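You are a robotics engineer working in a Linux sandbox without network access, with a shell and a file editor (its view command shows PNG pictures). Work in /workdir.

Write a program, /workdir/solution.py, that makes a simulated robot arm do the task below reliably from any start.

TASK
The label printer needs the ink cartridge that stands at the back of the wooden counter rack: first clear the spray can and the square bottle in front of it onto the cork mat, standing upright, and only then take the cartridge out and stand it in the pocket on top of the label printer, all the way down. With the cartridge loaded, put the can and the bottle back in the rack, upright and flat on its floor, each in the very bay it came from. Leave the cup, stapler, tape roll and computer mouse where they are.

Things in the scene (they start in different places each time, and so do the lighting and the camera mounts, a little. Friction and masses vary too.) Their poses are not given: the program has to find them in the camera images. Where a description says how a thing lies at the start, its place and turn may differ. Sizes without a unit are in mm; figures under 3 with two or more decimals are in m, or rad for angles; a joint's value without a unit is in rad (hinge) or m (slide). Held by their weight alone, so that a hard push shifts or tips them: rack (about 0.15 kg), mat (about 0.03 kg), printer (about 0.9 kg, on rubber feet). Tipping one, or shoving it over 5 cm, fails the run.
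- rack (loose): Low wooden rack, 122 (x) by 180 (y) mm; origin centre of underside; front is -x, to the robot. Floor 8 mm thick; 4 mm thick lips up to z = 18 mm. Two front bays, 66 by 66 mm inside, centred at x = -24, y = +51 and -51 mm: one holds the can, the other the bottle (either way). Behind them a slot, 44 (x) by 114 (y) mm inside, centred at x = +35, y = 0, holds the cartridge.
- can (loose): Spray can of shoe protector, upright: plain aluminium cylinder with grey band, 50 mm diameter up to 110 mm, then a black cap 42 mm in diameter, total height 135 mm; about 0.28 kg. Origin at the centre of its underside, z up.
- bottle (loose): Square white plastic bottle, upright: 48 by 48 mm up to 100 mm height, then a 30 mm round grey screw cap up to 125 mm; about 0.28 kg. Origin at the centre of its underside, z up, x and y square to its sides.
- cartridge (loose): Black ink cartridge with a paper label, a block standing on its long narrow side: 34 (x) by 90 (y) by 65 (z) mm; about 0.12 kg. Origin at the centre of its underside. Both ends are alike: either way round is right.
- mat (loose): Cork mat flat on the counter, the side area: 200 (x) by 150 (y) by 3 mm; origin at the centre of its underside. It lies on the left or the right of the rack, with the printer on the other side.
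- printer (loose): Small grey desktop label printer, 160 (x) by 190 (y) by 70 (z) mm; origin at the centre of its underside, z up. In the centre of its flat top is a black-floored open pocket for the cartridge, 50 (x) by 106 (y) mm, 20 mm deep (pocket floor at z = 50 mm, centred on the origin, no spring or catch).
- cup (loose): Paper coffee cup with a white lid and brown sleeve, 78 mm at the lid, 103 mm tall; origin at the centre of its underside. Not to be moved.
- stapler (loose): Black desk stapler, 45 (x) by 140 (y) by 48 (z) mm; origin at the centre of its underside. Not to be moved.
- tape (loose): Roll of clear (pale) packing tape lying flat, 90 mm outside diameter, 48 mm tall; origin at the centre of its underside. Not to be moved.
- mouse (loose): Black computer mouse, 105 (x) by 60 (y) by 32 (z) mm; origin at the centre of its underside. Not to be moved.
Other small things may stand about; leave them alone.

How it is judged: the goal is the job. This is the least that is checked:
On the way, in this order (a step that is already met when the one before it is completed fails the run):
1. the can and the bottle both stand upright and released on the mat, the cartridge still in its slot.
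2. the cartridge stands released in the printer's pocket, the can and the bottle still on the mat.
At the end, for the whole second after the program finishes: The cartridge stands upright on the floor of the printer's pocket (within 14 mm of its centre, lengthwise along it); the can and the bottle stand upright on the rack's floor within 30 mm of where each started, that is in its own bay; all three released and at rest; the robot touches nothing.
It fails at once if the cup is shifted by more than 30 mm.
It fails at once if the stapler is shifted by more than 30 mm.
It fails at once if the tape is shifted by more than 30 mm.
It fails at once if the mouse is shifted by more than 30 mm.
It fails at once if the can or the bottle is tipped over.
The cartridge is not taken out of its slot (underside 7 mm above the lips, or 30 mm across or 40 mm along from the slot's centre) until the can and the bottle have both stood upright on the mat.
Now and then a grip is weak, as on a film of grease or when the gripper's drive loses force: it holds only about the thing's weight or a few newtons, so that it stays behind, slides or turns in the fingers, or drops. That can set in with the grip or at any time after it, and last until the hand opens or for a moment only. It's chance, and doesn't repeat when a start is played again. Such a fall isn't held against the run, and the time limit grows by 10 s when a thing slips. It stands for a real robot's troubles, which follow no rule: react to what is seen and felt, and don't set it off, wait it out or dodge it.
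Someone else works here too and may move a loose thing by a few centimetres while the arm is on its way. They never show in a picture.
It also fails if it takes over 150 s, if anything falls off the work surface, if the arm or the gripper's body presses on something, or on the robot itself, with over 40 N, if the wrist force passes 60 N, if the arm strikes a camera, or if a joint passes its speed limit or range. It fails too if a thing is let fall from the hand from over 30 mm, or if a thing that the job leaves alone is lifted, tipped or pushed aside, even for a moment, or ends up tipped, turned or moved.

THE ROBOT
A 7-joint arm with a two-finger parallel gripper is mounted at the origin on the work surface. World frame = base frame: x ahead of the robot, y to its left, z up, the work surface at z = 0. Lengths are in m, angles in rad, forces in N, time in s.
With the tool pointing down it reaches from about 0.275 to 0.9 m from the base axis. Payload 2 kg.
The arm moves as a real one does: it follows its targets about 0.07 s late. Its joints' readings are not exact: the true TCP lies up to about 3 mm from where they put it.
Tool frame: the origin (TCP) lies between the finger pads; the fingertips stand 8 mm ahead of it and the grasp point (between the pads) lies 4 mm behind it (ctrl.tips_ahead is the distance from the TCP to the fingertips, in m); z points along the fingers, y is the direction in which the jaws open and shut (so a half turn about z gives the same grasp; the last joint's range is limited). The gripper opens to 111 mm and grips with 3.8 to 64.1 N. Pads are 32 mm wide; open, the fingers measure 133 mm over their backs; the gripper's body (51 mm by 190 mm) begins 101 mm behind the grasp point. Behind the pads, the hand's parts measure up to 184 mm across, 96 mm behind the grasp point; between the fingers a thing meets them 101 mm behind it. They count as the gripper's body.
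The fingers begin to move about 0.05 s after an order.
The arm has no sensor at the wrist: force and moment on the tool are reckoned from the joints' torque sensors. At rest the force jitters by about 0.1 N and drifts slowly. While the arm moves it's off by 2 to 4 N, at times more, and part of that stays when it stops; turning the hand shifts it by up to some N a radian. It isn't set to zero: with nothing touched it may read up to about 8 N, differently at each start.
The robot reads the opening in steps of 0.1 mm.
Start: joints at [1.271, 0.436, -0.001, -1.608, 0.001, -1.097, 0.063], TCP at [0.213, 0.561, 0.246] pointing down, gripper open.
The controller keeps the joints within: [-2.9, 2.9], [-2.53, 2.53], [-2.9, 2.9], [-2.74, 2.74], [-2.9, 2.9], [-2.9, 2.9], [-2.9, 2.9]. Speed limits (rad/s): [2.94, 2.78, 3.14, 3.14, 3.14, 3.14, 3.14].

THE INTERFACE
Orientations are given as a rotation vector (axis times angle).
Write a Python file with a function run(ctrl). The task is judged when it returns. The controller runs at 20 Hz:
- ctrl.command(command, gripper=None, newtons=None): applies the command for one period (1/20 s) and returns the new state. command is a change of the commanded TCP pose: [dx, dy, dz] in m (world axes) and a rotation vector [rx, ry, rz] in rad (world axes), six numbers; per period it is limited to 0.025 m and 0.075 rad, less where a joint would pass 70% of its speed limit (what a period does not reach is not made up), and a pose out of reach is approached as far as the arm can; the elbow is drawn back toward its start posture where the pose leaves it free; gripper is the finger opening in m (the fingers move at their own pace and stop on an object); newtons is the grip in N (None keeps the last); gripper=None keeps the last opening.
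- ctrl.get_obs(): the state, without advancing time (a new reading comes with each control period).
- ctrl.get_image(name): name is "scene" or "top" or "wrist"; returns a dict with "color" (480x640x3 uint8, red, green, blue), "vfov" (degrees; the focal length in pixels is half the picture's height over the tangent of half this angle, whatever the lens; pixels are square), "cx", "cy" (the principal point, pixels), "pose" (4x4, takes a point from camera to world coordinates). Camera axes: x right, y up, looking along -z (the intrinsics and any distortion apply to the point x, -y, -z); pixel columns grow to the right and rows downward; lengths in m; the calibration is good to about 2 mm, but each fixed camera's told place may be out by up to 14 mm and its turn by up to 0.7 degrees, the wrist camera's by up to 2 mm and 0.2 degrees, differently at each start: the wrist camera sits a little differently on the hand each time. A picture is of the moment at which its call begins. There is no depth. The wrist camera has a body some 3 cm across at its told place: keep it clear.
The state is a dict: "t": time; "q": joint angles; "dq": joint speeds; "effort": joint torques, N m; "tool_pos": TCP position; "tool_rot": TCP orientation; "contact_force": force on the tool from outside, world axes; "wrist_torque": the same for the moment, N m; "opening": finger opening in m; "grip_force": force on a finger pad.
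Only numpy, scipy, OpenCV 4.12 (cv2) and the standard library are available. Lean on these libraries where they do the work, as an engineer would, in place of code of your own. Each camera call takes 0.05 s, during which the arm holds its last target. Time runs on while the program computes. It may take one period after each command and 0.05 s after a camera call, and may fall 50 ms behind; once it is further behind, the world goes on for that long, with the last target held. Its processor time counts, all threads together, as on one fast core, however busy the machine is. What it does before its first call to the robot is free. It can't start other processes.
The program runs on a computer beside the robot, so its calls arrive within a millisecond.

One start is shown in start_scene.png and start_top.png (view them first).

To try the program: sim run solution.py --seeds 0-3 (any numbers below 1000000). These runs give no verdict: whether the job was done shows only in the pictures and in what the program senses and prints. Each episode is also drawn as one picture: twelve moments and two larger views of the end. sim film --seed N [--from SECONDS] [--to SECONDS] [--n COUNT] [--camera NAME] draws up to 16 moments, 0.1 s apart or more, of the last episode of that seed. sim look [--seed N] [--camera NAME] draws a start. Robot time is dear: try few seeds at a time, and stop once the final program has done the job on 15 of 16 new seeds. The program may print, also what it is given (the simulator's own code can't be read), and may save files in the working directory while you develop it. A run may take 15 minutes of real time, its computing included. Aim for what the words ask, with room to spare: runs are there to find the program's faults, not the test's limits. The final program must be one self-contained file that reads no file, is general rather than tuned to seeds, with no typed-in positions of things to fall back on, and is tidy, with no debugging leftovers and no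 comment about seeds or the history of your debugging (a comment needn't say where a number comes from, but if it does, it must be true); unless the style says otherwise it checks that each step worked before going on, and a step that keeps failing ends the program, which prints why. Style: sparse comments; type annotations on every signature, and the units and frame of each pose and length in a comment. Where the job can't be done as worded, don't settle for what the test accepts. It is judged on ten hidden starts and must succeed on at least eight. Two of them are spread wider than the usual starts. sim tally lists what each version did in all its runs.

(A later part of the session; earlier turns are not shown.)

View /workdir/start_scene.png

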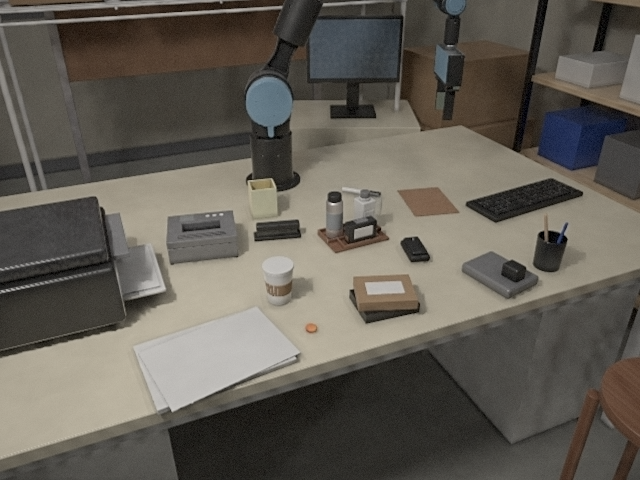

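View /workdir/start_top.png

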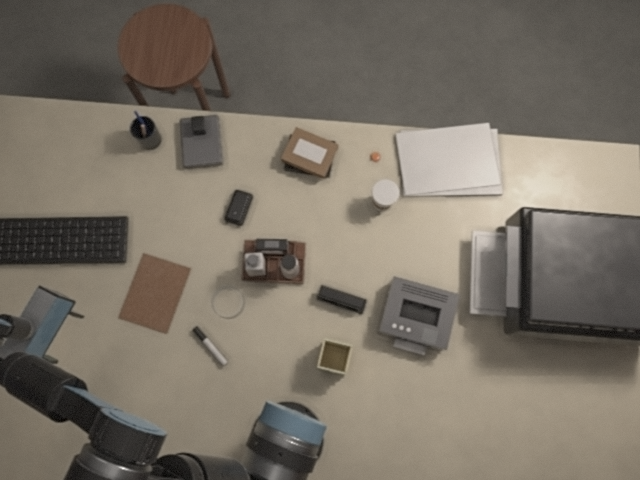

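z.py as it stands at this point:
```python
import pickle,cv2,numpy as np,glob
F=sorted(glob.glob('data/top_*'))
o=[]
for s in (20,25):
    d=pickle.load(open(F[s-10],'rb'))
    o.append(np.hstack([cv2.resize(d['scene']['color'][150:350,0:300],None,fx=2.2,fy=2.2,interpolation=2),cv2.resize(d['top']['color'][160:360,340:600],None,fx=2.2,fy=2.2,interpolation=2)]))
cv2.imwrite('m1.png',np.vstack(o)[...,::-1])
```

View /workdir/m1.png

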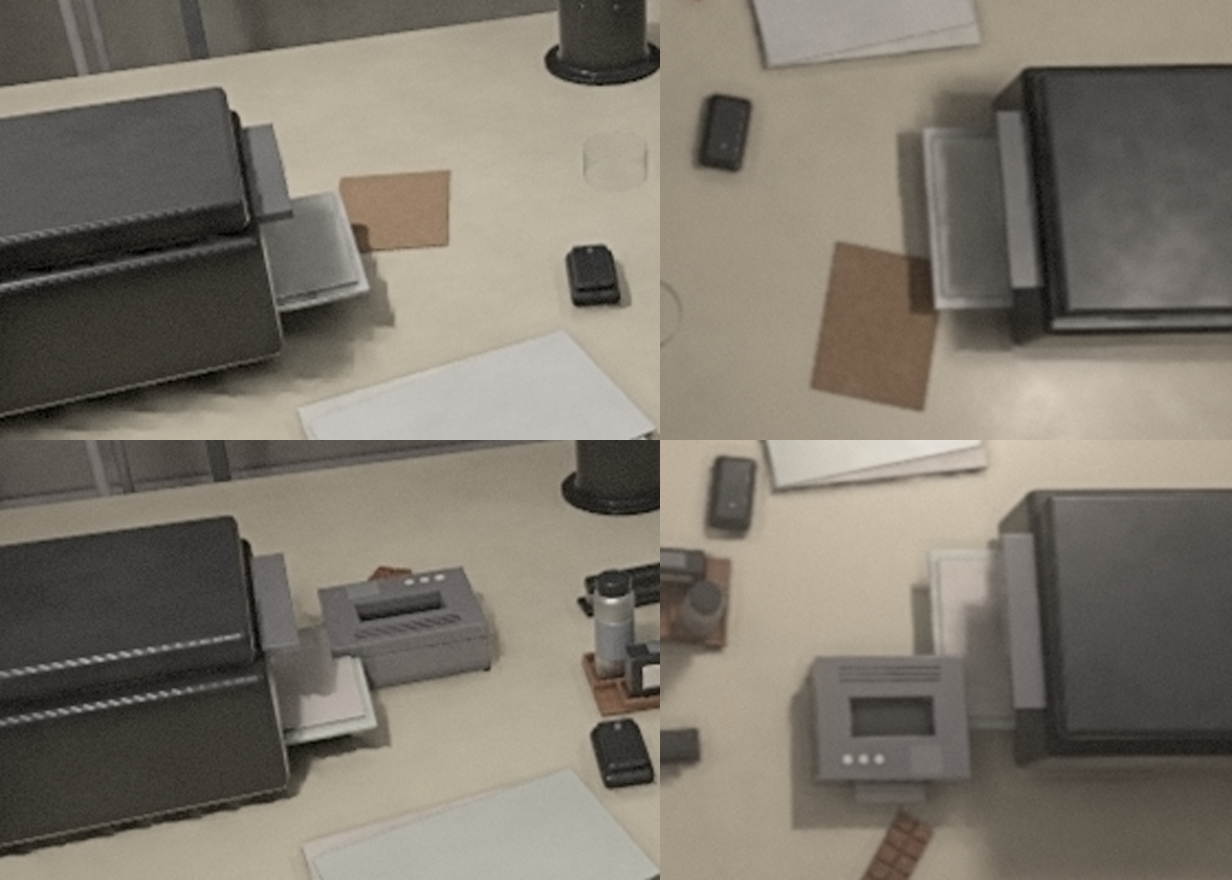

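```bash
cd /workdir; cat > p1.py <<'E'
"""Clear the rack, load the ink cartridge into the label printer, and restock the rack.

Lengths are in m, angles in rad, forces in N, times in s. A pose is a 4x4 matrix that takes a
point from a thing's own frame to the world frame, unless its comment names another frame.
"""
from dataclasses import dataclass, field
from typing import Any, Callable, Iterable, Optional, Sequence

import cv2
import numpy as np
from scipy.ndimage import maximum_filter
from scipy.optimize import least_squares
from scipy.spatial.transform import Rotation

Array = np.ndarray
Cue = tuple[float, float]  # weights on the step in (log brightness, log red/blue) into a shape

cv2.setNumThreads(1)


class Failure(Exception):
    """A step that cannot be completed."""


# ---------------------------------------------------------------- geometry

def pose_at(x: float = 0.0, y: float = 0.0, z: float = 0.0, yaw: float = 0.0,
            pitch: float = 0.0, roll: float = 0.0) -> Array:
    """Pose from a place (m) and z-y-x angles (rad), both in the parent frame."""
    pose = np.eye(4)
    pose[:3, :3] = Rotation.from_euler("ZYX", [yaw, pitch, roll]).as_matrix()
    pose[:3, 3] = x, y, z
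    return pose


def pose_from(place: Array, rotvec: Array) -> Array:
    """Pose from a place (m) and a rotation vector (rad), both in the parent frame."""
    pose = np.eye(4)
    pose[:3, :3] = cv2.Rodrigues(np.asarray(rotvec, float))[0]
    pose[:3, 3] = place
    return pose


def apply(pose: Array, points: Array) -> Array:
    """Points (m) taken from the pose's own frame to its parent frame."""
    return points @ pose[:3, :3].T + pose[:3, 3]


def yaw_of(pose: Array) -> float:
    """Heading (rad) of the pose's x axis about world z, read from its y axis."""
    return float(np.arctan2(-pose[0, 1], pose[1, 1]))


def wrap(angle: float, period: float) -> float:
    """The angle (rad) nearest to zero among those a whole number of periods (rad) apart."""
    return (angle + period / 2) % period - period / 2


def rectangle(dx: float, dy: float, z: float, x: float = 0.0, y: float = 0.0) -> Array:
    """Corners of a level dx by dy rectangle centred on x, y, z (m, thing's frame), anticlockwise."""
    return np.array([[x + i * dx / 2, y + j * dy / 2, z] for i, j in ((1, 1), (-1, 1), (-1, -1), (1, -1))])


def circle(diameter: float, z: float) -> Array:
    """Corners of a level circle about the z axis (m, thing's frame), anticlockwise."""
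    angles = np.linspace(0, 2 * np.pi, 32, endpoint=False)
    return np.c_[diameter / 2 * np.cos(angles), diameter / 2 * np.sin(angles), np.full(32, z)]


def prism(top: Array, floor: float) -> Array:
    """Corners of the solid between a level outline and the height floor (m, thing's frame)."""
    return np.r_[top, np.c_[top[:, :2], np.full(len(top), floor)]]


# ---------------------------------------------------------------- models

WARM: Cue = (0.0, 5.0)
COOL: Cue = (0.0, -7.0)
DARK: Cue = (-5.0, 0.0)
LIGHT: Cue = (5.0, 0.0)
BLACK: Cue = (-2.0, -4.0)
WHITE: Cue = (1.0, -5.0)


@dataclass(frozen=True, eq=False)
class Model:
    """What a thing looks like and how it is held. Lengths in m, in the thing's frame."""
    name: str
    solids: Sequence[Array]  # corners of its convex parts
    outline: Optional[Cue]  # how its silhouette stands out
    marks: Sequence[tuple[Array, Cue]]  # loops seen on its upward faces
    symmetry: float  # rad about z after which it is the same again; 0 if round
    grip_width: float = 0.0  # along y
    grip_height: float = 0.0  # of the TCP above the underside

    @property
    def corners(self) -> Array:
        return np.concatenate(self.solids)

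    @property
    def height(self) -> float:
        return float(self.corners[:, 2].max())

    @property
    def radius(self) -> float:
        return float(np.linalg.norm(self.corners[:, :2], axis=1).max())


# Heights (m) above the origin of the rack, the mat and the printer.
RACK_FLOOR, RACK_LIP, MAT_TOP, POCKET_FLOOR, PRINTER_TOP = 0.008, 0.018, 0.003, 0.050, 0.070
BAYS = (pose_at(-0.024, 0.051, RACK_FLOOR), pose_at(-0.024, -0.051, RACK_FLOOR))  # rack frame
SLOT = pose_at(0.035, 0.0, RACK_FLOOR)  # rack frame
POCKET = pose_at(z=POCKET_FLOOR)  # printer frame

RACK = Model("rack",
             [prism(rectangle(0.122, 0.180, RACK_FLOOR), 0.0),
              prism(rectangle(0.074, 0.176, RACK_LIP, x=-0.024), 0.0),
              prism(rectangle(0.052, 0.122, RACK_LIP, x=0.035), 0.0)], WARM,
             [(rectangle(0.066, 0.066, RACK_LIP, *bay[:2, 3]), DARK) for bay in BAYS]
             + [(rectangle(0.044, 0.114, RACK_LIP, *SLOT[:2, 3]), DARK)], 2 * np.pi)
MAT = Model("mat", [prism(rectangle(0.200, 0.150, MAT_TOP), 0.0)], WARM, [], np.pi)
PRINTER = Model("printer", [prism(rectangle(0.160, 0.190, PRINTER_TOP), 0.004)], COOL,
                [(rectangle(0.050, 0.106, PRINTER_TOP), DARK)], np.pi)
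CAN = Model("can", [prism(circle(0.050, 0.110), 0.0), prism(circle(0.042, 0.135), 0.110)], COOL,
            [(circle(0.042, 0.135), DARK)], 0.0, 0.050, 0.068)
BOTTLE = Model("bottle", [prism(rectangle(0.048, 0.048, 0.100), 0.0), prism(circle(0.030, 0.125), 0.100)], WHITE,
               [(circle(0.030, 0.125), DARK)], np.pi / 2, 0.048, 0.062)
CARTRIDGE = Model("cartridge", [prism(rectangle(0.034, 0.090, 0.065), 0.0)], BLACK,
                  [(rectangle(0.020, 0.044, 0.065), LIGHT)], np.pi, 0.090, 0.038)


# ---------------------------------------------------------------- vision

LOG_LEVELS = np.log(np.arange(256, dtype=np.float32) + 8)
TO_FEATURES = np.float32([[1 / 3, 1 / 3, 1 / 3], [1, 0, -1]])
PLANAR = (0, 1, 5)  # of (x, y, z, rx, ry, rz): how a thing moves on a level surface


@dataclass
class Edges:
    """Points along a thing's visible edges."""
    points: Array  # m, thing's frame
    ahead: Array  # m, thing's frame: a little further along each edge
    cues: Array

    def __getitem__(self, which: Any) -> "Edges":
        return Edges(self.points[which], self.ahead[which], self.cues[which])


@dataclass
class Fit:
    pose: Array
    quality: float  # share of the edges in view that were found where the pose puts them


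class View:
    """One picture, as log brightness and log red/blue; the latter hardly changes in a shadow."""

    def __init__(self, shot: dict[str, Any]) -> None:
        self.features = cv2.transform(cv2.LUT(shot["color"], LOG_LEVELS), TO_FEATURES)
        self.pose = np.asarray(shot["pose"], float)  # camera to world
        self.focal = len(self.features) / 2 / np.tan(np.radians(shot["vfov"]) / 2)  # pixels
        lens = np.array([[self.focal, 0, -shot["cx"]], [0, -self.focal, -shot["cy"]], [0, 0, -1]])
        self.matrix = lens @ np.linalg.inv(self.pose)[:3]
        self.hidden = np.zeros(self.features.shape[:2], np.uint8)

    def project(self, points: Array) -> Array:
        """Pixels of world points (m)."""
        rays = apply(self.matrix, points)
        return rays[..., :2] / np.maximum(rays[..., 2:], 1e-3)

    def cover(self, solids: Iterable[Array]) -> Array:
        """Mask of the pixels on, or right next to, convex solids (corners in m, world frame)."""
        mask = np.zeros_like(self.hidden)
        for solid in solids:
            hull = cv2.convexHull(self.project(solid).clip(-2e4, 2e4).round().astype(np.int32))
            cv2.fillConvexPoly(mask, hull, 1)
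            cv2.polylines(mask, [hull], True, 1, 6)
        return mask

    def edges(self, model: Model, pose: Array, spacing: float) -> Edges:
        """The model's silhouette and marks at the pose, sampled every spacing pixels."""
        def trace(loop: Array, cue: Cue, others: Sequence[Array]) -> Array:
            closed = np.r_[loop, loop[:1]]
            along = np.r_[0, np.cumsum(np.linalg.norm(np.diff(self.project(apply(pose, closed)), axis=0), axis=1))]
            stations = np.linspace(0, along[-1], int(np.clip(along[-1] / spacing, 8, 200)), endpoint=False) + 0.5
            rows = np.column_stack([np.interp(stations + lead, along, axis) for lead in (0, 0.2) for axis in closed.T])
            bare = [all(cv2.pointPolygonTest(hull, tuple(pixel), True) < -0.5 for hull in others)
                    for pixel in self.project(apply(pose, rows[:, :3]))]
            return np.c_[rows, np.tile(cue, (len(rows), 1))][bare]

        flat = [self.project(apply(pose, solid)).astype(np.float32) for solid in model.solids]
        rims = [cv2.convexHull(pixels, clockwise=True, returnPoints=False).ravel() for pixels in flat]
        hulls = [pixels[rim] for pixels, rim in zip(flat, rims)]
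        rows = [trace(solid[rim], model.outline, hulls[:i] + hulls[i + 1:])
                for i, (solid, rim) in enumerate(zip(model.solids, rims))]
        eye = apply(np.linalg.inv(pose), self.pose[:3, 3])
        rows += [trace(loop, cue, []) for loop, cue in model.marks if eye[2] > loop[0, 2]]
        return Edges(*np.split(np.concatenate(rows), [3, 6], axis=1))

    def inward(self, edges: Edges, pose: Array) -> Array:
        """Unit normals of the edges in the picture, pointing into their shapes."""
        along = self.project(apply(pose, edges.ahead)) - self.project(apply(pose, edges.points))
        return along[:, ::-1] * [1, -1] / (np.linalg.norm(along, axis=1, keepdims=True) + 1e-9)

    def smoothed(self, sigma: float, hidden: Array) -> Array:
        """The features blurred by sigma pixels, NaN where hidden."""
        image = cv2.GaussianBlur(self.features, (0, 0), sigma)
        image[hidden > 0] = np.nan
        return image


def sample(image: Array, columns: Array, rows: Array) -> Array:
    return cv2.remap(image, np.asarray(columns, np.float32), np.asarray(rows, np.float32), cv2.INTER_LINEAR,
                     borderValue=(np.nan,) * 4)


def refine(view: View, image: Array, model: Model, pose: Array, windows: Sequence[int],
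           frame: Optional[Array] = None, free: Sequence[int] = PLANAR) -> Fit:
    """Pull the model's edges onto the picture's, sought within each of the windows (pixels) in turn.

    The pose moves along and about the free axes of frame, by default the world's axes at the thing.
    """
    frame = pose_at(*pose[:3, 3]) if frame is None else frame
    local = np.linalg.inv(frame) @ pose
    stiffness = np.array([30.0, 30.0, 30.0, 3.0, 3.0, 3.0])[list(free)]  # pixels per m or rad

    def moved(amounts: Array) -> Array:
        twist = np.zeros(6)
        twist[list(free)] = amounts
        return frame @ pose_from(twist[:3], twist[3:]) @ local

    def misfit(amounts: Array) -> Array:
        gaps = ((view.project(apply(moved(amounts), points)) - targets) * normals).sum(axis=1)
        return np.r_[gaps, stiffness * amounts]

    amounts, quality = np.zeros(len(free)), 0.0
    for window in windows:
        pose = moved(amounts)
        edges = view.edges(model, pose, 5.0)
        pixels, normals = view.project(apply(pose, edges.points)), view.inward(edges, pose)
        offsets = np.arange(-window - 1, window + 1.1, 0.5)
        profile = sample(image, pixels[:, :1] + normals[:, :1] * offsets, pixels[:, 1:] + normals[:, 1:] * offsets)
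        profile = np.einsum("nkc,nc->nk", profile, edges.cues)
        steps = profile[:, 4:] - profile[:, :-4]
        in_view = np.isfinite(steps[:, 2 * window - 2:2 * window + 3]).all(axis=1)
        steps = np.nan_to_num(steps)
        best = steps.argmax(axis=1)
        found = in_view & (steps.max(axis=1) > 0.3) & (best > 0) & (best < steps.shape[1] - 1)
        if found.sum() < 10:
            return Fit(pose, 0.0)
        before, peak, after = (steps[found, best[found] + k] for k in (-1, 0, 1))
        shifts = offsets[best[found] + 2] + 0.25 * (after - before) / (2 * peak - before - after + 1e-9)
        points, normals = edges.points[found], normals[found]
        targets = pixels[found] + normals * shifts[:, None]
        result = least_squares(misfit, amounts, loss="cauchy", f_scale=max(1.0, window / 3),
                               x_scale=1 / stiffness, max_nfev=8)
        amounts = result.x
        quality = (np.abs(result.fun[:len(points)]) < 1.5).sum() / max(in_view.sum(), 0.3 * len(pixels))
    return Fit(moved(amounts), float(quality))


def search(view: View, model: Model, guess: Array, reach: float, turn: float,
           in_front: Iterable[Array] = (), tries: int = 3) -> Fit:
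    """Best pose within reach (m, world x and y) and turn (rad, about world z) of the guess.

    in_front are solids (corners in m, world frame) that may hide parts of the thing.
    """
    hidden = view.hidden | view.cover(in_front)
    centre = pose_at(*guess[:3, 3])
    local = np.linalg.inv(centre) @ guess
    corners = apply(local, model.corners)
    pixel = np.linalg.norm(view.pose[:3, 3] - apply(centre, corners.max(axis=0) * [0, 0, 1])) / view.focal  # m
    step = max(2.5 * pixel, reach / 45)  # m
    band = step / pixel
    image = view.smoothed(band / 2, hidden)
    count = int(np.ceil(reach / step))
    shifts = np.mgrid[-count:count + 1, -count:count + 1].reshape(2, -1).T * step
    count_yaw = int(np.ceil(turn * np.linalg.norm(corners[:, :2], axis=1).max() / (1.5 * step)))
    yaws = np.linspace(-turn, turn, 2 * count_yaw + 1)
    moves = (shifts @ view.matrix[:, :2].T).astype(np.float32).T[:, :, None]
    scores = []
    for yaw in yaws:
        pose = centre @ pose_at(yaw=yaw) @ local
        edges = view.edges(model, pose, 4.0)
        edges = edges[::len(edges.points) // 70 + 1]
        rays = moves + apply(view.matrix @ pose, edges.points).astype(np.float32).T[:, None]
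        columns, rows = rays[0] / rays[2], rays[1] / rays[2]
        across, down = (band * view.inward(edges, pose)).astype(np.float32).T
        change = sample(image, columns + across, rows + down) - sample(image, columns - across, rows - down)
        cues = edges.cues.astype(np.float32)
        response = (change[..., 0] * cues[:, 0] + change[..., 1] * cues[:, 1]).clip(-1, 1)
        scores.append(np.nansum(response, axis=1) / len(cues))
    grid = np.reshape(scores, (len(yaws), 2 * count + 1, -1))
    peaks = np.flatnonzero(grid == maximum_filter(grid, 3))
    image = view.smoothed(0.8, hidden)
    fits = []
    for peak in peaks[np.argsort(-grid.ravel()[peaks])][:tries]:
        which_yaw, which_shift = divmod(peak, len(shifts))
        pose = centre @ pose_at(*shifts[which_shift], yaw=yaws[which_yaw]) @ local
        fits.append(refine(view, image, model, pose, (int(band) + 3, 3, 2)))
    return max(fits, key=lambda fit: fit.quality)


def solids_of(model: Model, pose: Array) -> list[Array]:
    """Corners (m, world frame) of the thing's convex parts."""
    return [apply(pose, solid) for solid in model.solids]
E
cat > viz.py <<'E'
import cv2,numpy as np
def draw(S,img,v,m,pose,col=(0,255,0),k=1):
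    e=v.edges(m,pose,4)
    for p in v.project(S.apply(pose,e.points)):
        if abs(p).max()<5000: cv2.circle(img,tuple(((p+.5)*k-.5).round().astype(int).tolist()),1 if k>1 else 0,col,-1)
def tile(I,n):
    I=list(I)
    while len(I)%n: I.append(I[0]*0)
    return np.vstack([np.hstack(I[i:i+n]) for i in range(0,len(I),n)])[...,::-1]
E
cat > z.py <<'E'
import pickle,cv2,numpy as np,glob,time
import p1 as S
from viz import *
np.set_printoptions(precision=3,suppress=True)
o=[]
for f in sorted(glob.glob('data/top_*')):
    sh=pickle.load(open(f,'rb'))['top'];v=S.View(sh);img=sh['color'].copy();s=''
    for m,turn in((S.RACK,.9),(S.MAT,1.57),(S.PRINTER,1.57)):
        t=time.time();r=S.search(v,m,S.pose_at(.55,0),.3 if m is S.RACK else .55,turn,tries=6)
        s+='%s %s %5.2f q%.2f t%.2f | '%(m.name,r.pose[:2,3],S.yaw_of(r.pose),r.quality,time.time()-t);draw(S,img,v,m,r.pose)
    print(s);o.append(img[130:370,110:500])
cv2.imwrite('m1.png',tile(o,4))
E
OMP_NUM_THREADS=1 python3 z.py
```

View /workdir/m1.png

```text
rack [ 0.529 -0.002] -0.19 q0.53 t0.47 | mat [0.406 0.302]  0.08 q0.98 t0.59 | printer [ 0.427 -0.368] -0.21 q0.62 t0.52 | 
rack [0.646 0.014] -0.22 q0.46 t0.40 | mat [0.559 0.395] -0.14 q0.96 t0.58 | printer [ 0.423 -0.264]  0.03 q0.36 t0.49 | 
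rack [ 0.598 -0.106] -0.28 q0.57 t0.40 | mat [0.533 0.361]  0.24 q0.93 t0.78 | printer [ 0.39  -0.428] -0.08 q0.51 t0.73 | 
rack [ 0.652 -0.081] -0.07 q0.29 t0.60 | mat [0.435 0.297] -0.12 q0.98 t0.79 | printer [-0.012  0.014]  1.25 q0.31 t0.63 | 
rack [0.653 0.063]  0.24 q0.44 t0.53 | mat [ 0.511 -0.19 ] -0.02 q0.98 t0.57 | printer [0.364 0.297]  0.14 q0.59 t0.53 | 
rack [ 0.811 -0.013] -0.37 q0.37 t0.54 | mat [0.483 0.219]  0.22 q0.93 t0.75 | printer [ 0.453 -0.274] -0.19 q0.61 t0.68 | 
rack [0.596 0.034] -0.42 q0.30 t0.48 | mat [0.394 0.214] -0.17 q0.96 t0.71 | printer [ 0.46  -0.305]  0.22 q0.33 t0.66 | 
rack [0.597 0.014] -0.30 q0.43 t0.59 | mat [0.415 0.391] -0.09 q0.96 t0.87 | printer [0.64  0.031] -0.12 q0.44 t0.73 | 
rack [0.55 0.  ] -0.26 q0.49 t0.55 | mat [0.463 0.387] -0.19 q0.96 t0.85 | printer [ 0.476 -0.245]  0.21 q0.60 t0.69 | 
rack [ 0.57  -0.123]  0.04 q0.36 t0.39 | mat [0.352 0.293] -0.01 q0.98 t0.57 | printer [ 0.44  -0.375]  0.09 q0.35 t0.54 | 
rack [0.581 0.069] -0.25 q0.47 t0.52 | mat [ 0.38  -0.398] -0.22 q0.85 t0.84 | printer [0.381 0.242]  0.15 q0.32 t0.71 | 
rack [ 0.668 -0.085] -0.29 q0.41 t0.61 | mat [ 0.467 -0.283] -0.03 q1.00 t0.84 | printer [0.493 0.323] -0.10 q0.34 t0.76 | 
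rack [ 0.631 -0.042] -0.42 q0.36 t0.58 | mat [0.532 0.361] -0.25 q0.93 t0.81 | printer [ 0.537 -0.364]  0.21 q0.37 t0.64 | 
rack [ 0.608 -0.105]  0.27 q0.38 t0.59 | mat [ 0.352 -0.269] -0.06 q0.96 t0.77 | printer [0.534 0.263]  0.08 q0.42 t0.69 | 
rack [0.742 0.043] -0.06 q0.40 t0.56 | mat [0.49  0.278]  0.08 q1.00 t0.79 | printer [ 0.356 -0.242] -0.21 q0.58 t0.59 | 
rack [ 0.562 -0.105]  0.25 q0.35 t0.53 | mat [0.397 0.348] -0.06 q0.96 t0.63 | printer [ 0.382 -0.417]  0.03 q0.40 t0.62 | 
rack [ 0.602 -0.055]  0.09 q0.31 t0.37 | mat [ 0.465 -0.397] -0.14 q0.96 t0.56 | printer [ 0.073 -0.013] -0.30 q0.31 t0.46 | 
rack [ 0.648 -0.081] -0.09 q0.51 t0.54 | mat [0.565 0.214]  0.08 q0.93 t0.79 | printer [ 0.399 -0.331]  0.14 q0.51 t0.49 | 
rack [0.624 0.075] -0.27 q0.50 t0.34 | mat [ 0.465 -0.209] -0.16 q0.98 t0.56 | printer [0.445 0.302] -0.21 q0.52 t0.47 | 
rack [0.651 0.111] -0.06 q0.38 t0.44 | mat [0.454 0.208]  0.23 q0.96 t0.59 | printer [ 0.412 -0.318]  0.13 q0.38 t0.50 | 
rack [ 0.557 -0.069] -0.10 q0.35 t0.37 | mat [0.444 0.24 ]  0.20 q1.00 t0.57 | printer [ 0.445 -0.364]  0.07 q0.49 t0.68 | 
rack [0.653 0.025]  0.31 q0.31 t0.44 | mat [0.42  0.406]  0.05 q1.00 t0.79 | printer [ 0.49 -0.22]  0.17 q0.56 t0.75 | 
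rack [0.524 0.004]  0.06 q0.56 t0.62 | mat [ 0.444 -0.361] -0.17 q0.96 t0.75 | printer [0.453 0.228]  0.00 q0.42 t0.60 | 
rack [0.587 0.018]  0.00 q0.42 t0.39 | mat [0.5   0.319] -0.05 q0.98 t0.58 | printer [ 0.493 -0.324]  0.21 q0.62 t0.50 |
```

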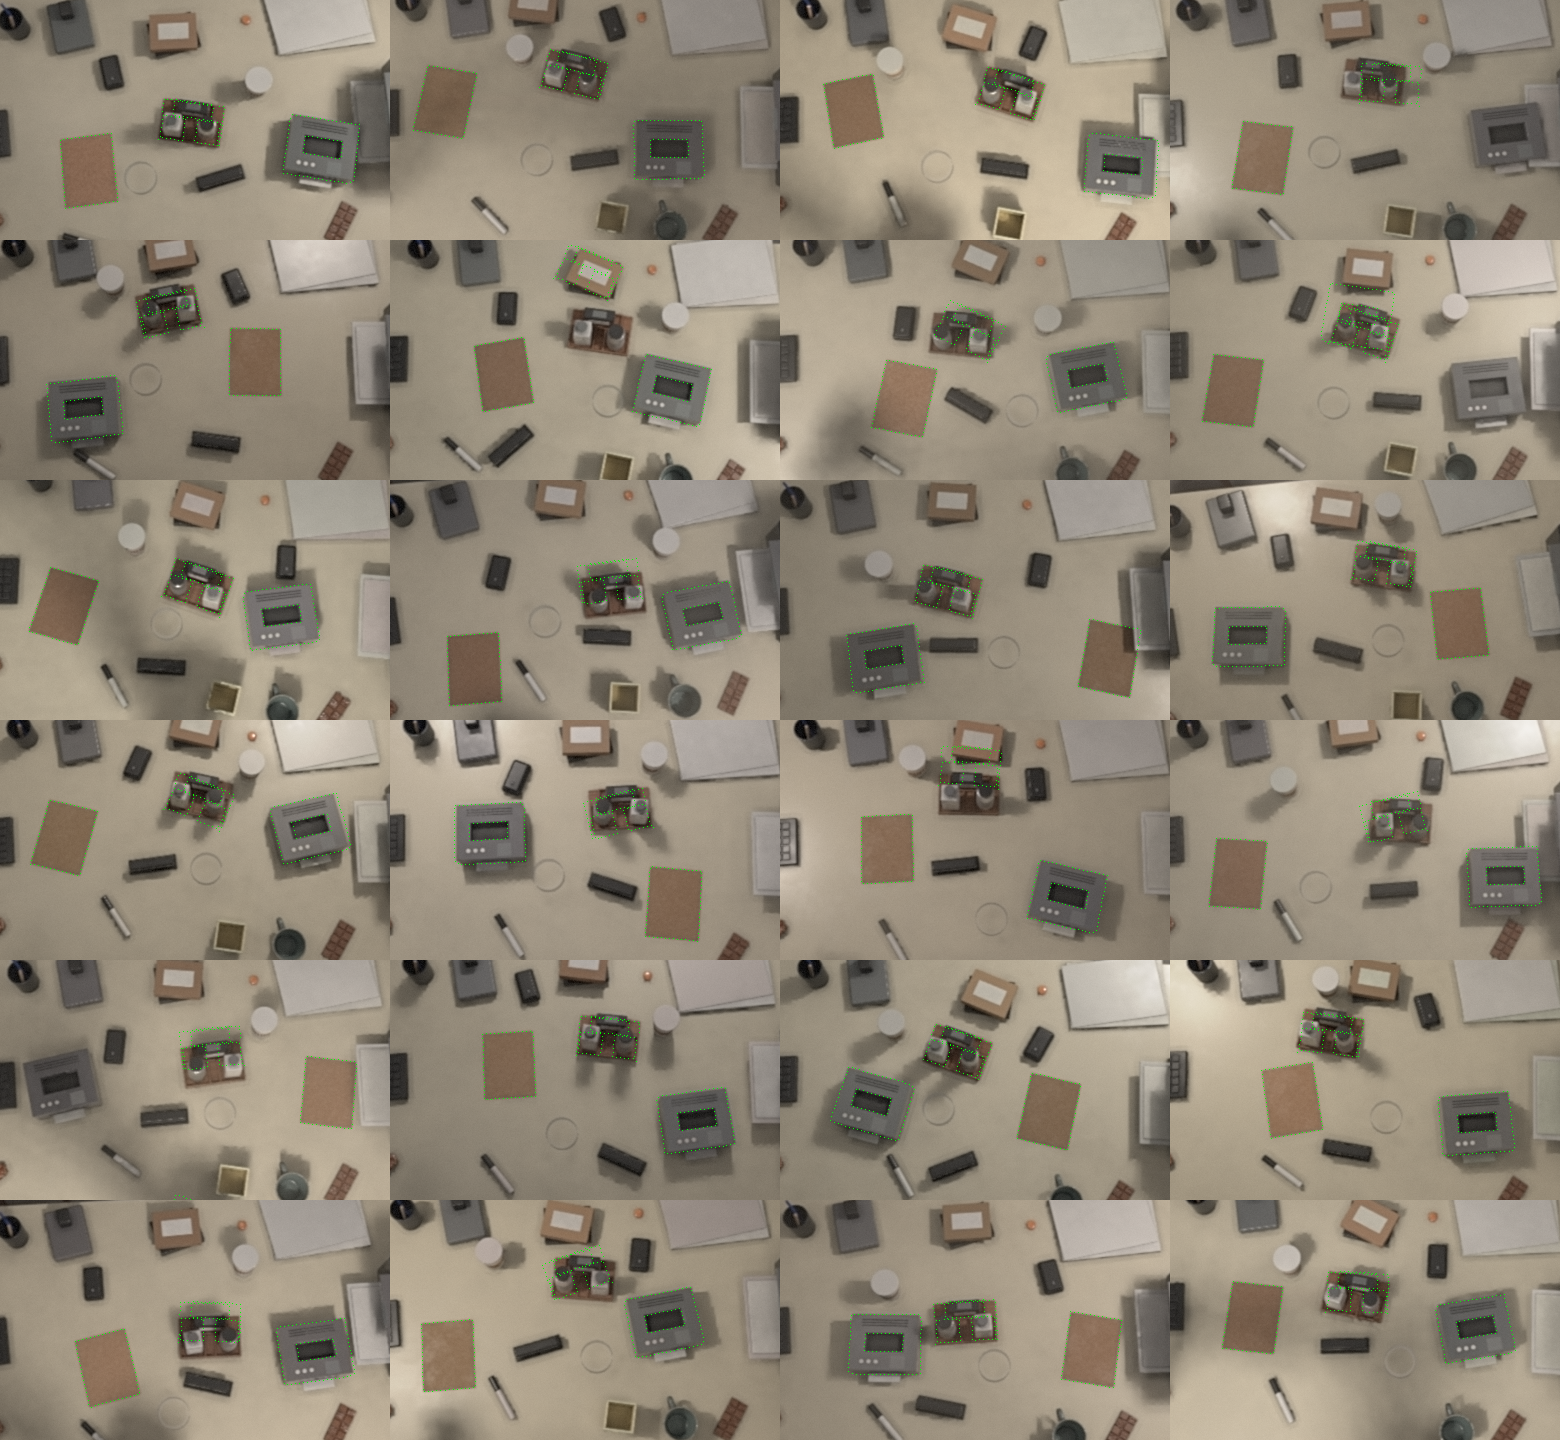

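```bash
cd /workdir; cat >> p1.py <<'E'


def spot_from_above(view: View, patches: Sequence[tuple[Array, Cue]], turn: float) -> tuple[Array, float]:
    """Rough pose of a thing in the overhead picture, within turn (rad) of square, and the match (-1..1).

    patches are its convex parts (corners in m, thing's frame), each with its colour against the counter's.
    """
    weights = np.float32([1.0, 4.0])
    image = cv2.pyrDown(view.features) * weights
    middle = view.project(WORK_CENTRE) / 2
    half = 28  # pixels
    best = (-1.0, np.eye(4))
    for yaw in np.arange(-turn, turn, 0.1):
        pose = pose_at(*WORK_CENTRE, yaw=yaw)
        template = np.zeros((2 * half + 1, 2 * half + 1, 2), np.float32)
        for corners, colour in patches:
            pixels = view.project(apply(pose, corners)) / 2 - middle + half
            hull = cv2.convexHull((pixels * 16).round().astype(np.int32))
            cv2.fillConvexPoly(template, hull, (weights * colour).tolist(), shift=4)
        mask = cv2.dilate(template.any(axis=2).astype(np.uint8), np.ones((7, 7), np.uint8))
        match = cv2.matchTemplate(image, cv2.GaussianBlur(template, (0, 0), 0.7), cv2.TM_CCOEFF_NORMED, mask=mask)
        places = view.on_counter(2 * (np.mgrid[:match.shape[1], :match.shape[0]].T + half))
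        match[(np.abs(places - WORK_CENTRE)[..., :2] > WORK_REACH).any(axis=2) | ~np.isfinite(match)] = -1
        _, score, _, (column, row) = cv2.minMaxLoc(match)
        if score > best[0]:
            best = score, pose_at(*places[row, column], yaw=yaw)
    return best[1], best[0]
E
python3 - <<'E'
s=open('/workdir/p1.py').read()
s=s.replace('''    def cover(self''','''    def on_counter(self, pixels: Array) -> Array:
        """World points (m) at z = 0 seen at the pixels."""
        plane = np.linalg.inv(self.matrix[:, [0, 1, 3]])
        points = pixels @ plane[:, :2].T + plane[:, 2]
        return points / points[..., 2:] * [1, 1, 0]

    def cover(self''')
s=s.replace('''PLANAR = (''','''WORK_CENTRE = np.array([0.55, 0.0, 0.0])  # m, world: the middle of the counter within the arm's reach
WORK_REACH = np.array([0.33, 0.60])  # m, world x and y either side of it
PLANAR = (''')
s=s.replace('''

# ---------------------------------------------------------------- vision''','''
# How the three stations look from above: convex parts, and their (log brightness, log red/blue)
# against the counter's.
PLANS: dict[Model, list[tuple[Array, Cue]]] = {
    RACK: [(RACK.corners, (-0.7, 0.40)), (apply(SLOT, CARTRIDGE.corners), (-0.8, -0.10))]
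    + [(apply(bay, CAN.corners), (-0.3, -0.10)) for bay in BAYS],
    MAT: [(MAT.corners, (-0.3, 0.35))],
    PRINTER: [(PRINTER.corners, (-0.5, -0.20)), (PRINTER.marks[0][0], (-1.1, -0.14))],
}


# ---------------------------------------------------------------- vision''')
open('/workdir/p1.py','w').write(s)
E
cat > z.py <<'E'
import pickle,cv2,numpy as np,glob,time
import p1 as S
from viz import *
np.set_printoptions(precision=3,suppress=True)
o=[]
for f in sorted(glob.glob('data/top_*')):
    sh=pickle.load(open(f,'rb'))['top'];v=S.View(sh);img=sh['color'].copy();s=''
    for m,turn in((S.RACK,.9),(S.MAT,1.57),(S.PRINTER,1.57)):
        t=time.time();p,q=S.spot_from_above(v,S.PLANS[m],turn)
        s+='%s %s %5.2f q%.2f t%.2f | '%(m.name,p[:2,3],S.yaw_of(p),q,time.time()-t);draw(S,img,v,m,p)
        # runner-up
        keep=v.features.copy();mk=v.cover(S.solids_of(m,p))>0;v.features[mk]=np.median(keep[200:400,200:450],axis=(0,1))
        s+='(%.2f) '%S.spot_from_above(v,S.PLANS[m],turn)[1];v.features=keep
    print(s);o.append(img[130:370,110:500])
cv2.imwrite('m1.png',cv2.resize(tile(o,4),None,fx=.8,fy=.8,interpolation=3))
E
OMP_NUM_THREADS=1 python3 z.py
```

View /workdir/m1.png

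```text
rack [ 0.532 -0.005] -0.20 q0.79 t0.57 | (0.32) mat [0.406 0.303]  0.03 q0.98 t0.98 | (0.44) printer [ 0.423 -0.378] -0.17 q0.61 t1.01 | (0.50) 
rack [0.651 0.013] -0.20 q0.80 t0.52 | (0.35) mat [0.556 0.397] -0.17 q0.94 t1.01 | (0.46) printer [ 0.421 -0.275]  0.03 q0.90 t0.71 | (0.50) 
rack [ 0.606 -0.106] -0.30 q0.79 t0.59 | (0.41) mat [0.533 0.358]  0.23 q0.93 t1.10 | (0.43) printer [ 0.388 -0.434] -0.07 q0.81 t1.08 | (0.50) 
rack [ 0.662 -0.027] -0.10 q0.74 t0.62 | (0.41) mat [0.433 0.298] -0.17 q0.96 t1.01 | (0.45) printer [ 0.487 -0.427]  0.13 q0.84 t1.07 | (0.51) 
rack [0.673 0.069]  0.20 q0.74 t0.59 | (0.37) mat [ 0.509 -0.194]  0.03 q0.93 t0.89 | (0.40) printer [0.359 0.306]  0.13 q0.77 t1.08 | (0.53) 
rack [ 0.625 -0.061] -0.10 q0.80 t0.61 | (0.35) mat [0.482 0.216]  0.23 q0.94 t0.97 | (0.44) printer [ 0.454 -0.281] -0.17 q0.82 t0.93 | (0.53) 
rack [0.587 0.052] -0.10 q0.75 t0.51 | (0.35) mat [0.393 0.214] -0.17 q0.95 t1.11 | (0.41) printer [ 0.458 -0.319]  0.23 q0.89 t1.03 | (0.52) 
rack [0.615 0.012] -0.30 q0.73 t0.42 | (0.33) mat [0.415 0.394] -0.17 q0.95 t0.73 | (0.42) printer [ 0.426 -0.358]  0.13 q0.62 t0.74 | (0.52) 
rack [ 0.555 -0.002] -0.30 q0.79 t0.44 | (0.37) mat [0.461 0.385] -0.17 q0.92 t1.08 | (0.44) printer [ 0.474 -0.256]  0.23 q0.81 t1.04 | (0.52) 
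rack [ 0.533 -0.14 ] -0.00 q0.75 t0.60 | (0.39) mat [0.352 0.293] -0.07 q0.95 t0.77 | (0.47) printer [ 0.437 -0.386]  0.13 q0.73 t0.81 | (0.55) 
rack [0.585 0.074] -0.30 q0.79 t0.60 | (0.30) mat [ 0.378 -0.395] -0.17 q0.85 t0.77 | (0.42) printer [0.373 0.253]  0.13 q0.86 t0.76 | (0.49) 
rack [ 0.659 -0.08 ] -0.20 q0.74 t0.60 | (0.38) mat [ 0.469 -0.282]  0.03 q0.95 t1.11 | (0.45) printer [0.49  0.335] -0.17 q0.76 t1.10 | (0.53) 
rack [ 0.651 -0.046] -0.30 q0.72 t0.46 | (0.37) mat [0.535 0.361] -0.27 q0.95 t0.76 | (0.42) printer [ 0.534 -0.366]  0.23 q0.66 t0.78 | (0.54) 
rack [ 0.63  -0.111]  0.10 q0.76 t0.64 | (0.36) mat [ 0.355 -0.271] -0.07 q0.96 t1.11 | (0.45) printer [0.534 0.27 ]  0.03 q0.72 t1.13 | (0.52) 
rack [0.66  0.045] -0.00 q0.78 t0.63 | (0.33) mat [0.49  0.281]  0.03 q0.93 t1.05 | (0.51) printer [ 0.35  -0.252] -0.27 q0.88 t1.13 | (0.50) 
rack [ 0.551 -0.132] -0.00 q0.68 t0.65 | (0.41) mat [0.394 0.348] -0.07 q0.95 t1.13 | (0.43) printer [ 0.378 -0.434]  0.03 q0.60 t1.17 | (0.52) 
rack [ 0.556 -0.062]  0.10 q0.79 t0.64 | (0.36) mat [ 0.464 -0.396] -0.07 q0.95 t1.10 | (0.49) printer [0.5   0.394]  0.23 q0.88 t1.12 | (0.53) 
rack [ 0.657 -0.082] -0.10 q0.72 t0.43 | (0.32) mat [0.566 0.216]  0.03 q0.94 t0.80 | (0.41) printer [ 0.393 -0.342]  0.13 q0.82 t0.76 | (0.53) 
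rack [0.624 0.077] -0.30 q0.79 t0.44 | (0.33) mat [ 0.467 -0.207] -0.17 q0.94 t0.76 | (0.40) printer [0.438 0.311] -0.27 q0.78 t0.77 | (0.52) 
rack [0.662 0.119] -0.10 q0.73 t0.60 | (0.36) mat [0.452 0.207]  0.23 q0.96 t1.08 | (0.47) printer [ 0.405 -0.333]  0.13 q0.83 t1.07 | (0.52) 
rack [ 0.518 -0.068] -0.00 q0.78 t0.64 | (0.36) mat [0.447 0.242]  0.13 q0.96 t0.88 | (0.43) printer [ 0.444 -0.37 ]  0.13 q0.76 t0.81 | (0.48) 
rack [0.639 0.005] -0.10 q0.79 t0.44 | (0.37) mat [0.422 0.406]  0.03 q0.93 t0.84 | (0.46) printer [ 0.487 -0.226]  0.13 q0.86 t0.78 | (0.49) 
rack [0.524 0.007]  0.10 q0.79 t0.49 | (0.33) mat [ 0.446 -0.363] -0.17 q0.94 t0.80 | (0.44) printer [0.448 0.238] -0.07 q0.80 t1.09 | (0.50) 
rack [0.579 0.027] -0.20 q0.81 t0.41 | (0.36) mat [0.497 0.32 ] -0.07 q0.93 t0.91 | (0.44) printer [ 0.49  -0.335]  0.23 q0.89 t0.75 | (0.54)
```

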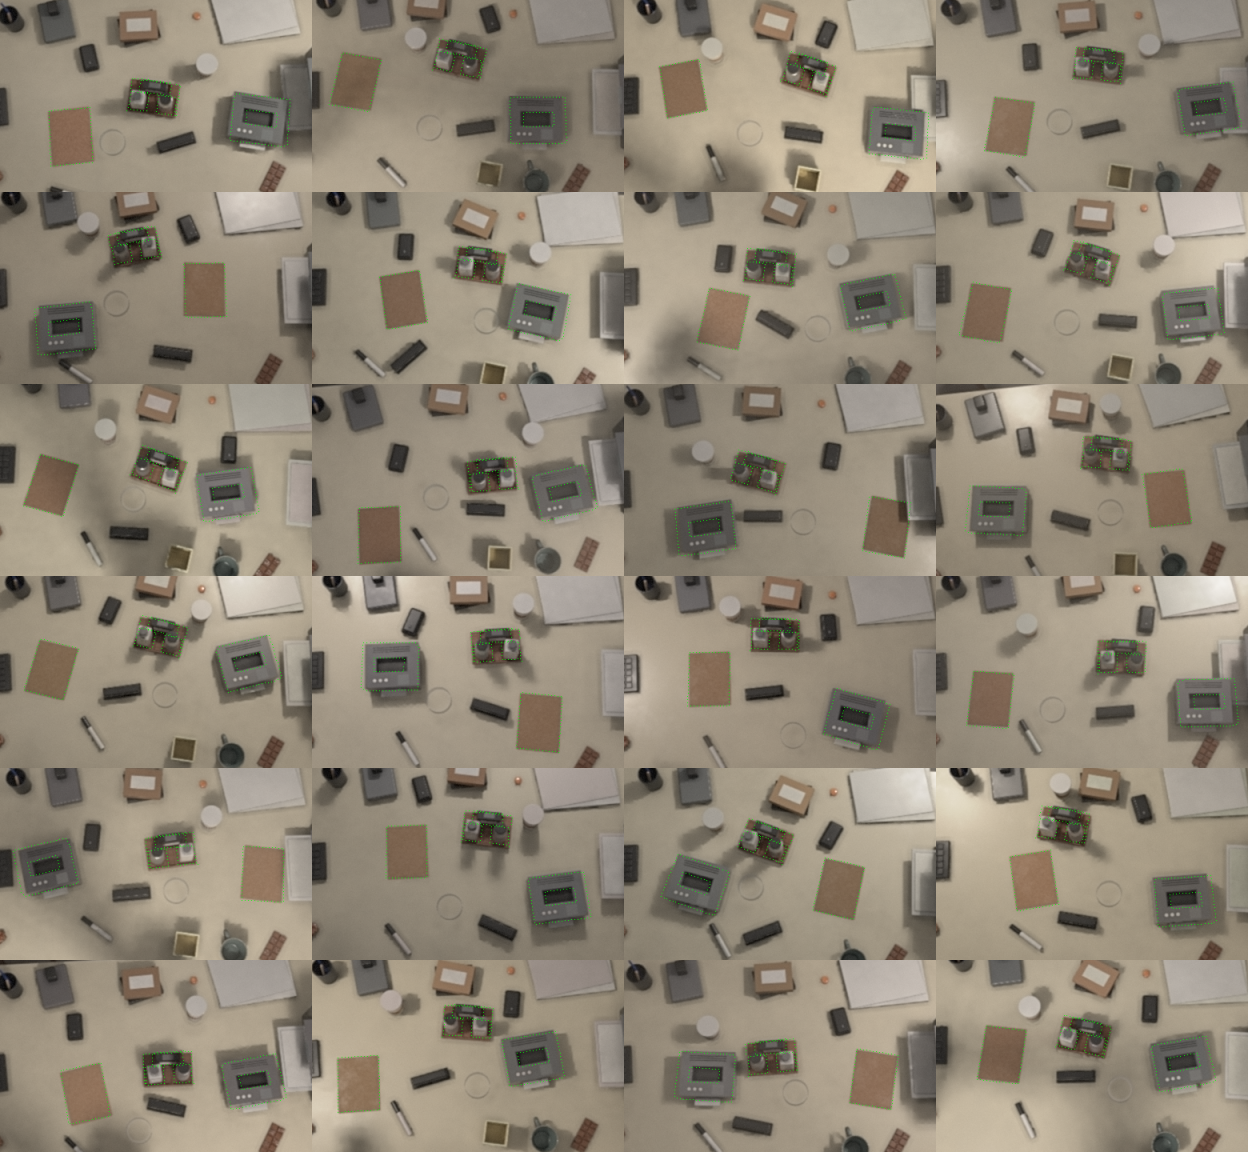

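```bash
cd /workdir; cat > z.py <<'E'
import pickle,cv2,numpy as np,glob,time
import p1 as S
from viz import *
np.set_printoptions(precision=4,suppress=True)
D=pickle.load(open('data/probe.pkl','rb'))
v=S.View(D[0][1]);G={m:S.spot_from_above(v,S.PLANS[m],.9)[0] for m in S.PLANS}
o=[]
for i in (3,4,5,6):
    sh=D[i][1];ob=D[i][2];v=S.View(sh);img=cv2.resize(sh['color'][:400],None,fx=1.5,fy=1.5,interpolation=2)
    T=S.pose_from(ob['tool_pos'],ob['tool_rot']);w=ob['opening']
    hand=[S.prism(S.rectangle(.032,.011,.008,y=s*(w/2+.0055)),-.1) for s in(1,-1)]+[S.prism(S.rectangle(.051,.3,-.100),-.11)]
    v.hidden=v.cover([S.apply(T,h) for h in hand])
    cs,_=cv2.findContours(v.hidden,0,1);cv2.drawContours(img,[(c*1.5).astype('i4') for c in cs],-1,(255,0,0))
    def go(m,g,r,tu,fr=()):
        t=time.time();f=S.search(v,m,g,r,tu,fr);print(i,m.name,f.pose[:3,3],'%.3f q%.2f t%.2f'%(S.yaw_of(f.pose),f.quality,time.time()-t));return f
    for m in G:
        if (i,m.name) not in ((3,'printer'),(4,'printer'),(5,'printer'),(4,'mat'),(5,'mat')) and not(i>3 and m is S.RACK):continue
        f=go(m,G[m],.07,.2)
        if m is S.RACK:
            fr=[]
            for mm,b in ((S.CAN,S.BAYS[0]),(S.BOTTLE,S.BAYS[1]),(S.CAN,S.BAYS[1]),(S.BOTTLE,S.BAYS[0]),(S.CARTRIDGE,S.SLOT)):
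                g=go(mm,f.pose@b,.015,.3*(mm is not S.CAN))
                if (mm is S.CAN)==(b is S.BAYS[1]): draw(S,img,v,mm,g.pose,(255,255,0),1.5);fr+=S.solids_of(mm,g.pose)
            f=go(m,f.pose,.02,.05,fr)
        draw(S,img,v,m,f.pose,k=1.5)
    o.append(img)
cv2.imwrite('m1.png',tile(o,2))
E
OMP_NUM_THREADS=1 python3 z.py
```

View /workdir/m1.png

```text
3 printer [0.5368 0.2394 0.    ] 0.247 q0.87 t0.25
4 rack [ 0.6296 -0.0025  0.    ] 0.283 q0.63 t0.18
4 can [0.5989 0.0375 0.008 ] 0.209 q0.30 t0.06
4 bottle [ 0.62   -0.0538  0.008 ] 0.220 q0.36 t0.07
4 can [ 0.6222 -0.0613  0.008 ] -0.284 q0.77 t0.05
4 bottle [0.5911 0.0386 0.008 ] 0.309 q0.68 t0.06
4 cartridge [0.6652 0.0037 0.008 ] 0.261 q0.65 t0.06
4 rack [ 0.6296 -0.0025  0.    ] 0.280 q0.99 t0.07
4 mat [ 0.5066 -0.2544  0.    ] 0.141 q1.00 t0.12
4 printer [0.5341 0.2402 0.    ] 0.250 q0.61 t0.16
5 rack [ 0.6298 -0.0028  0.    ] 0.282 q0.61 t0.29
5 can [0.5912 0.0387 0.008 ] 0.103 q0.28 t0.07
5 bottle [ 0.6196 -0.0545  0.008 ] 0.273 q0.41 t0.08
5 can [ 0.6222 -0.0614  0.008 ] -0.341 q0.69 t0.07
5 bottle [0.5915 0.0384 0.008 ] 0.288 q0.67 t0.08
5 cartridge [0.6652 0.0035 0.008 ] 0.261 q0.61 t0.08
5 rack [ 0.6298 -0.0029  0.    ] 0.281 q0.97 t0.10
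5 mat [ 0.5067 -0.2548  0.    ] 0.141 q0.99 t0.14
5 printer [0.5279 0.2683 0.    ] 0.244 q0.54 t0.25
6 rack [ 0.6304 -0.0027  0.    ] 0.281 q0.64 t0.24
6 can [0.5926 0.0328 0.008 ] 0.398 q0.34 t0.07
6 bottle [ 0.6173 -0.0566  0.008 ] 0.251 q0.35 t0.09
6 can [ 0.6246 -0.0708  0.008 ] 0.283 q0.46 t0.07
6 bottle [0.5922 0.0385 0.008 ] 0.292 q0.90 t0.08
6 cartridge [0.6655 0.0051 0.008 ] 0.260 q0.59 t0.07
6 rack [ 0.6304 -0.0026  0.    ] 0.279 q0.98 t0.09
```

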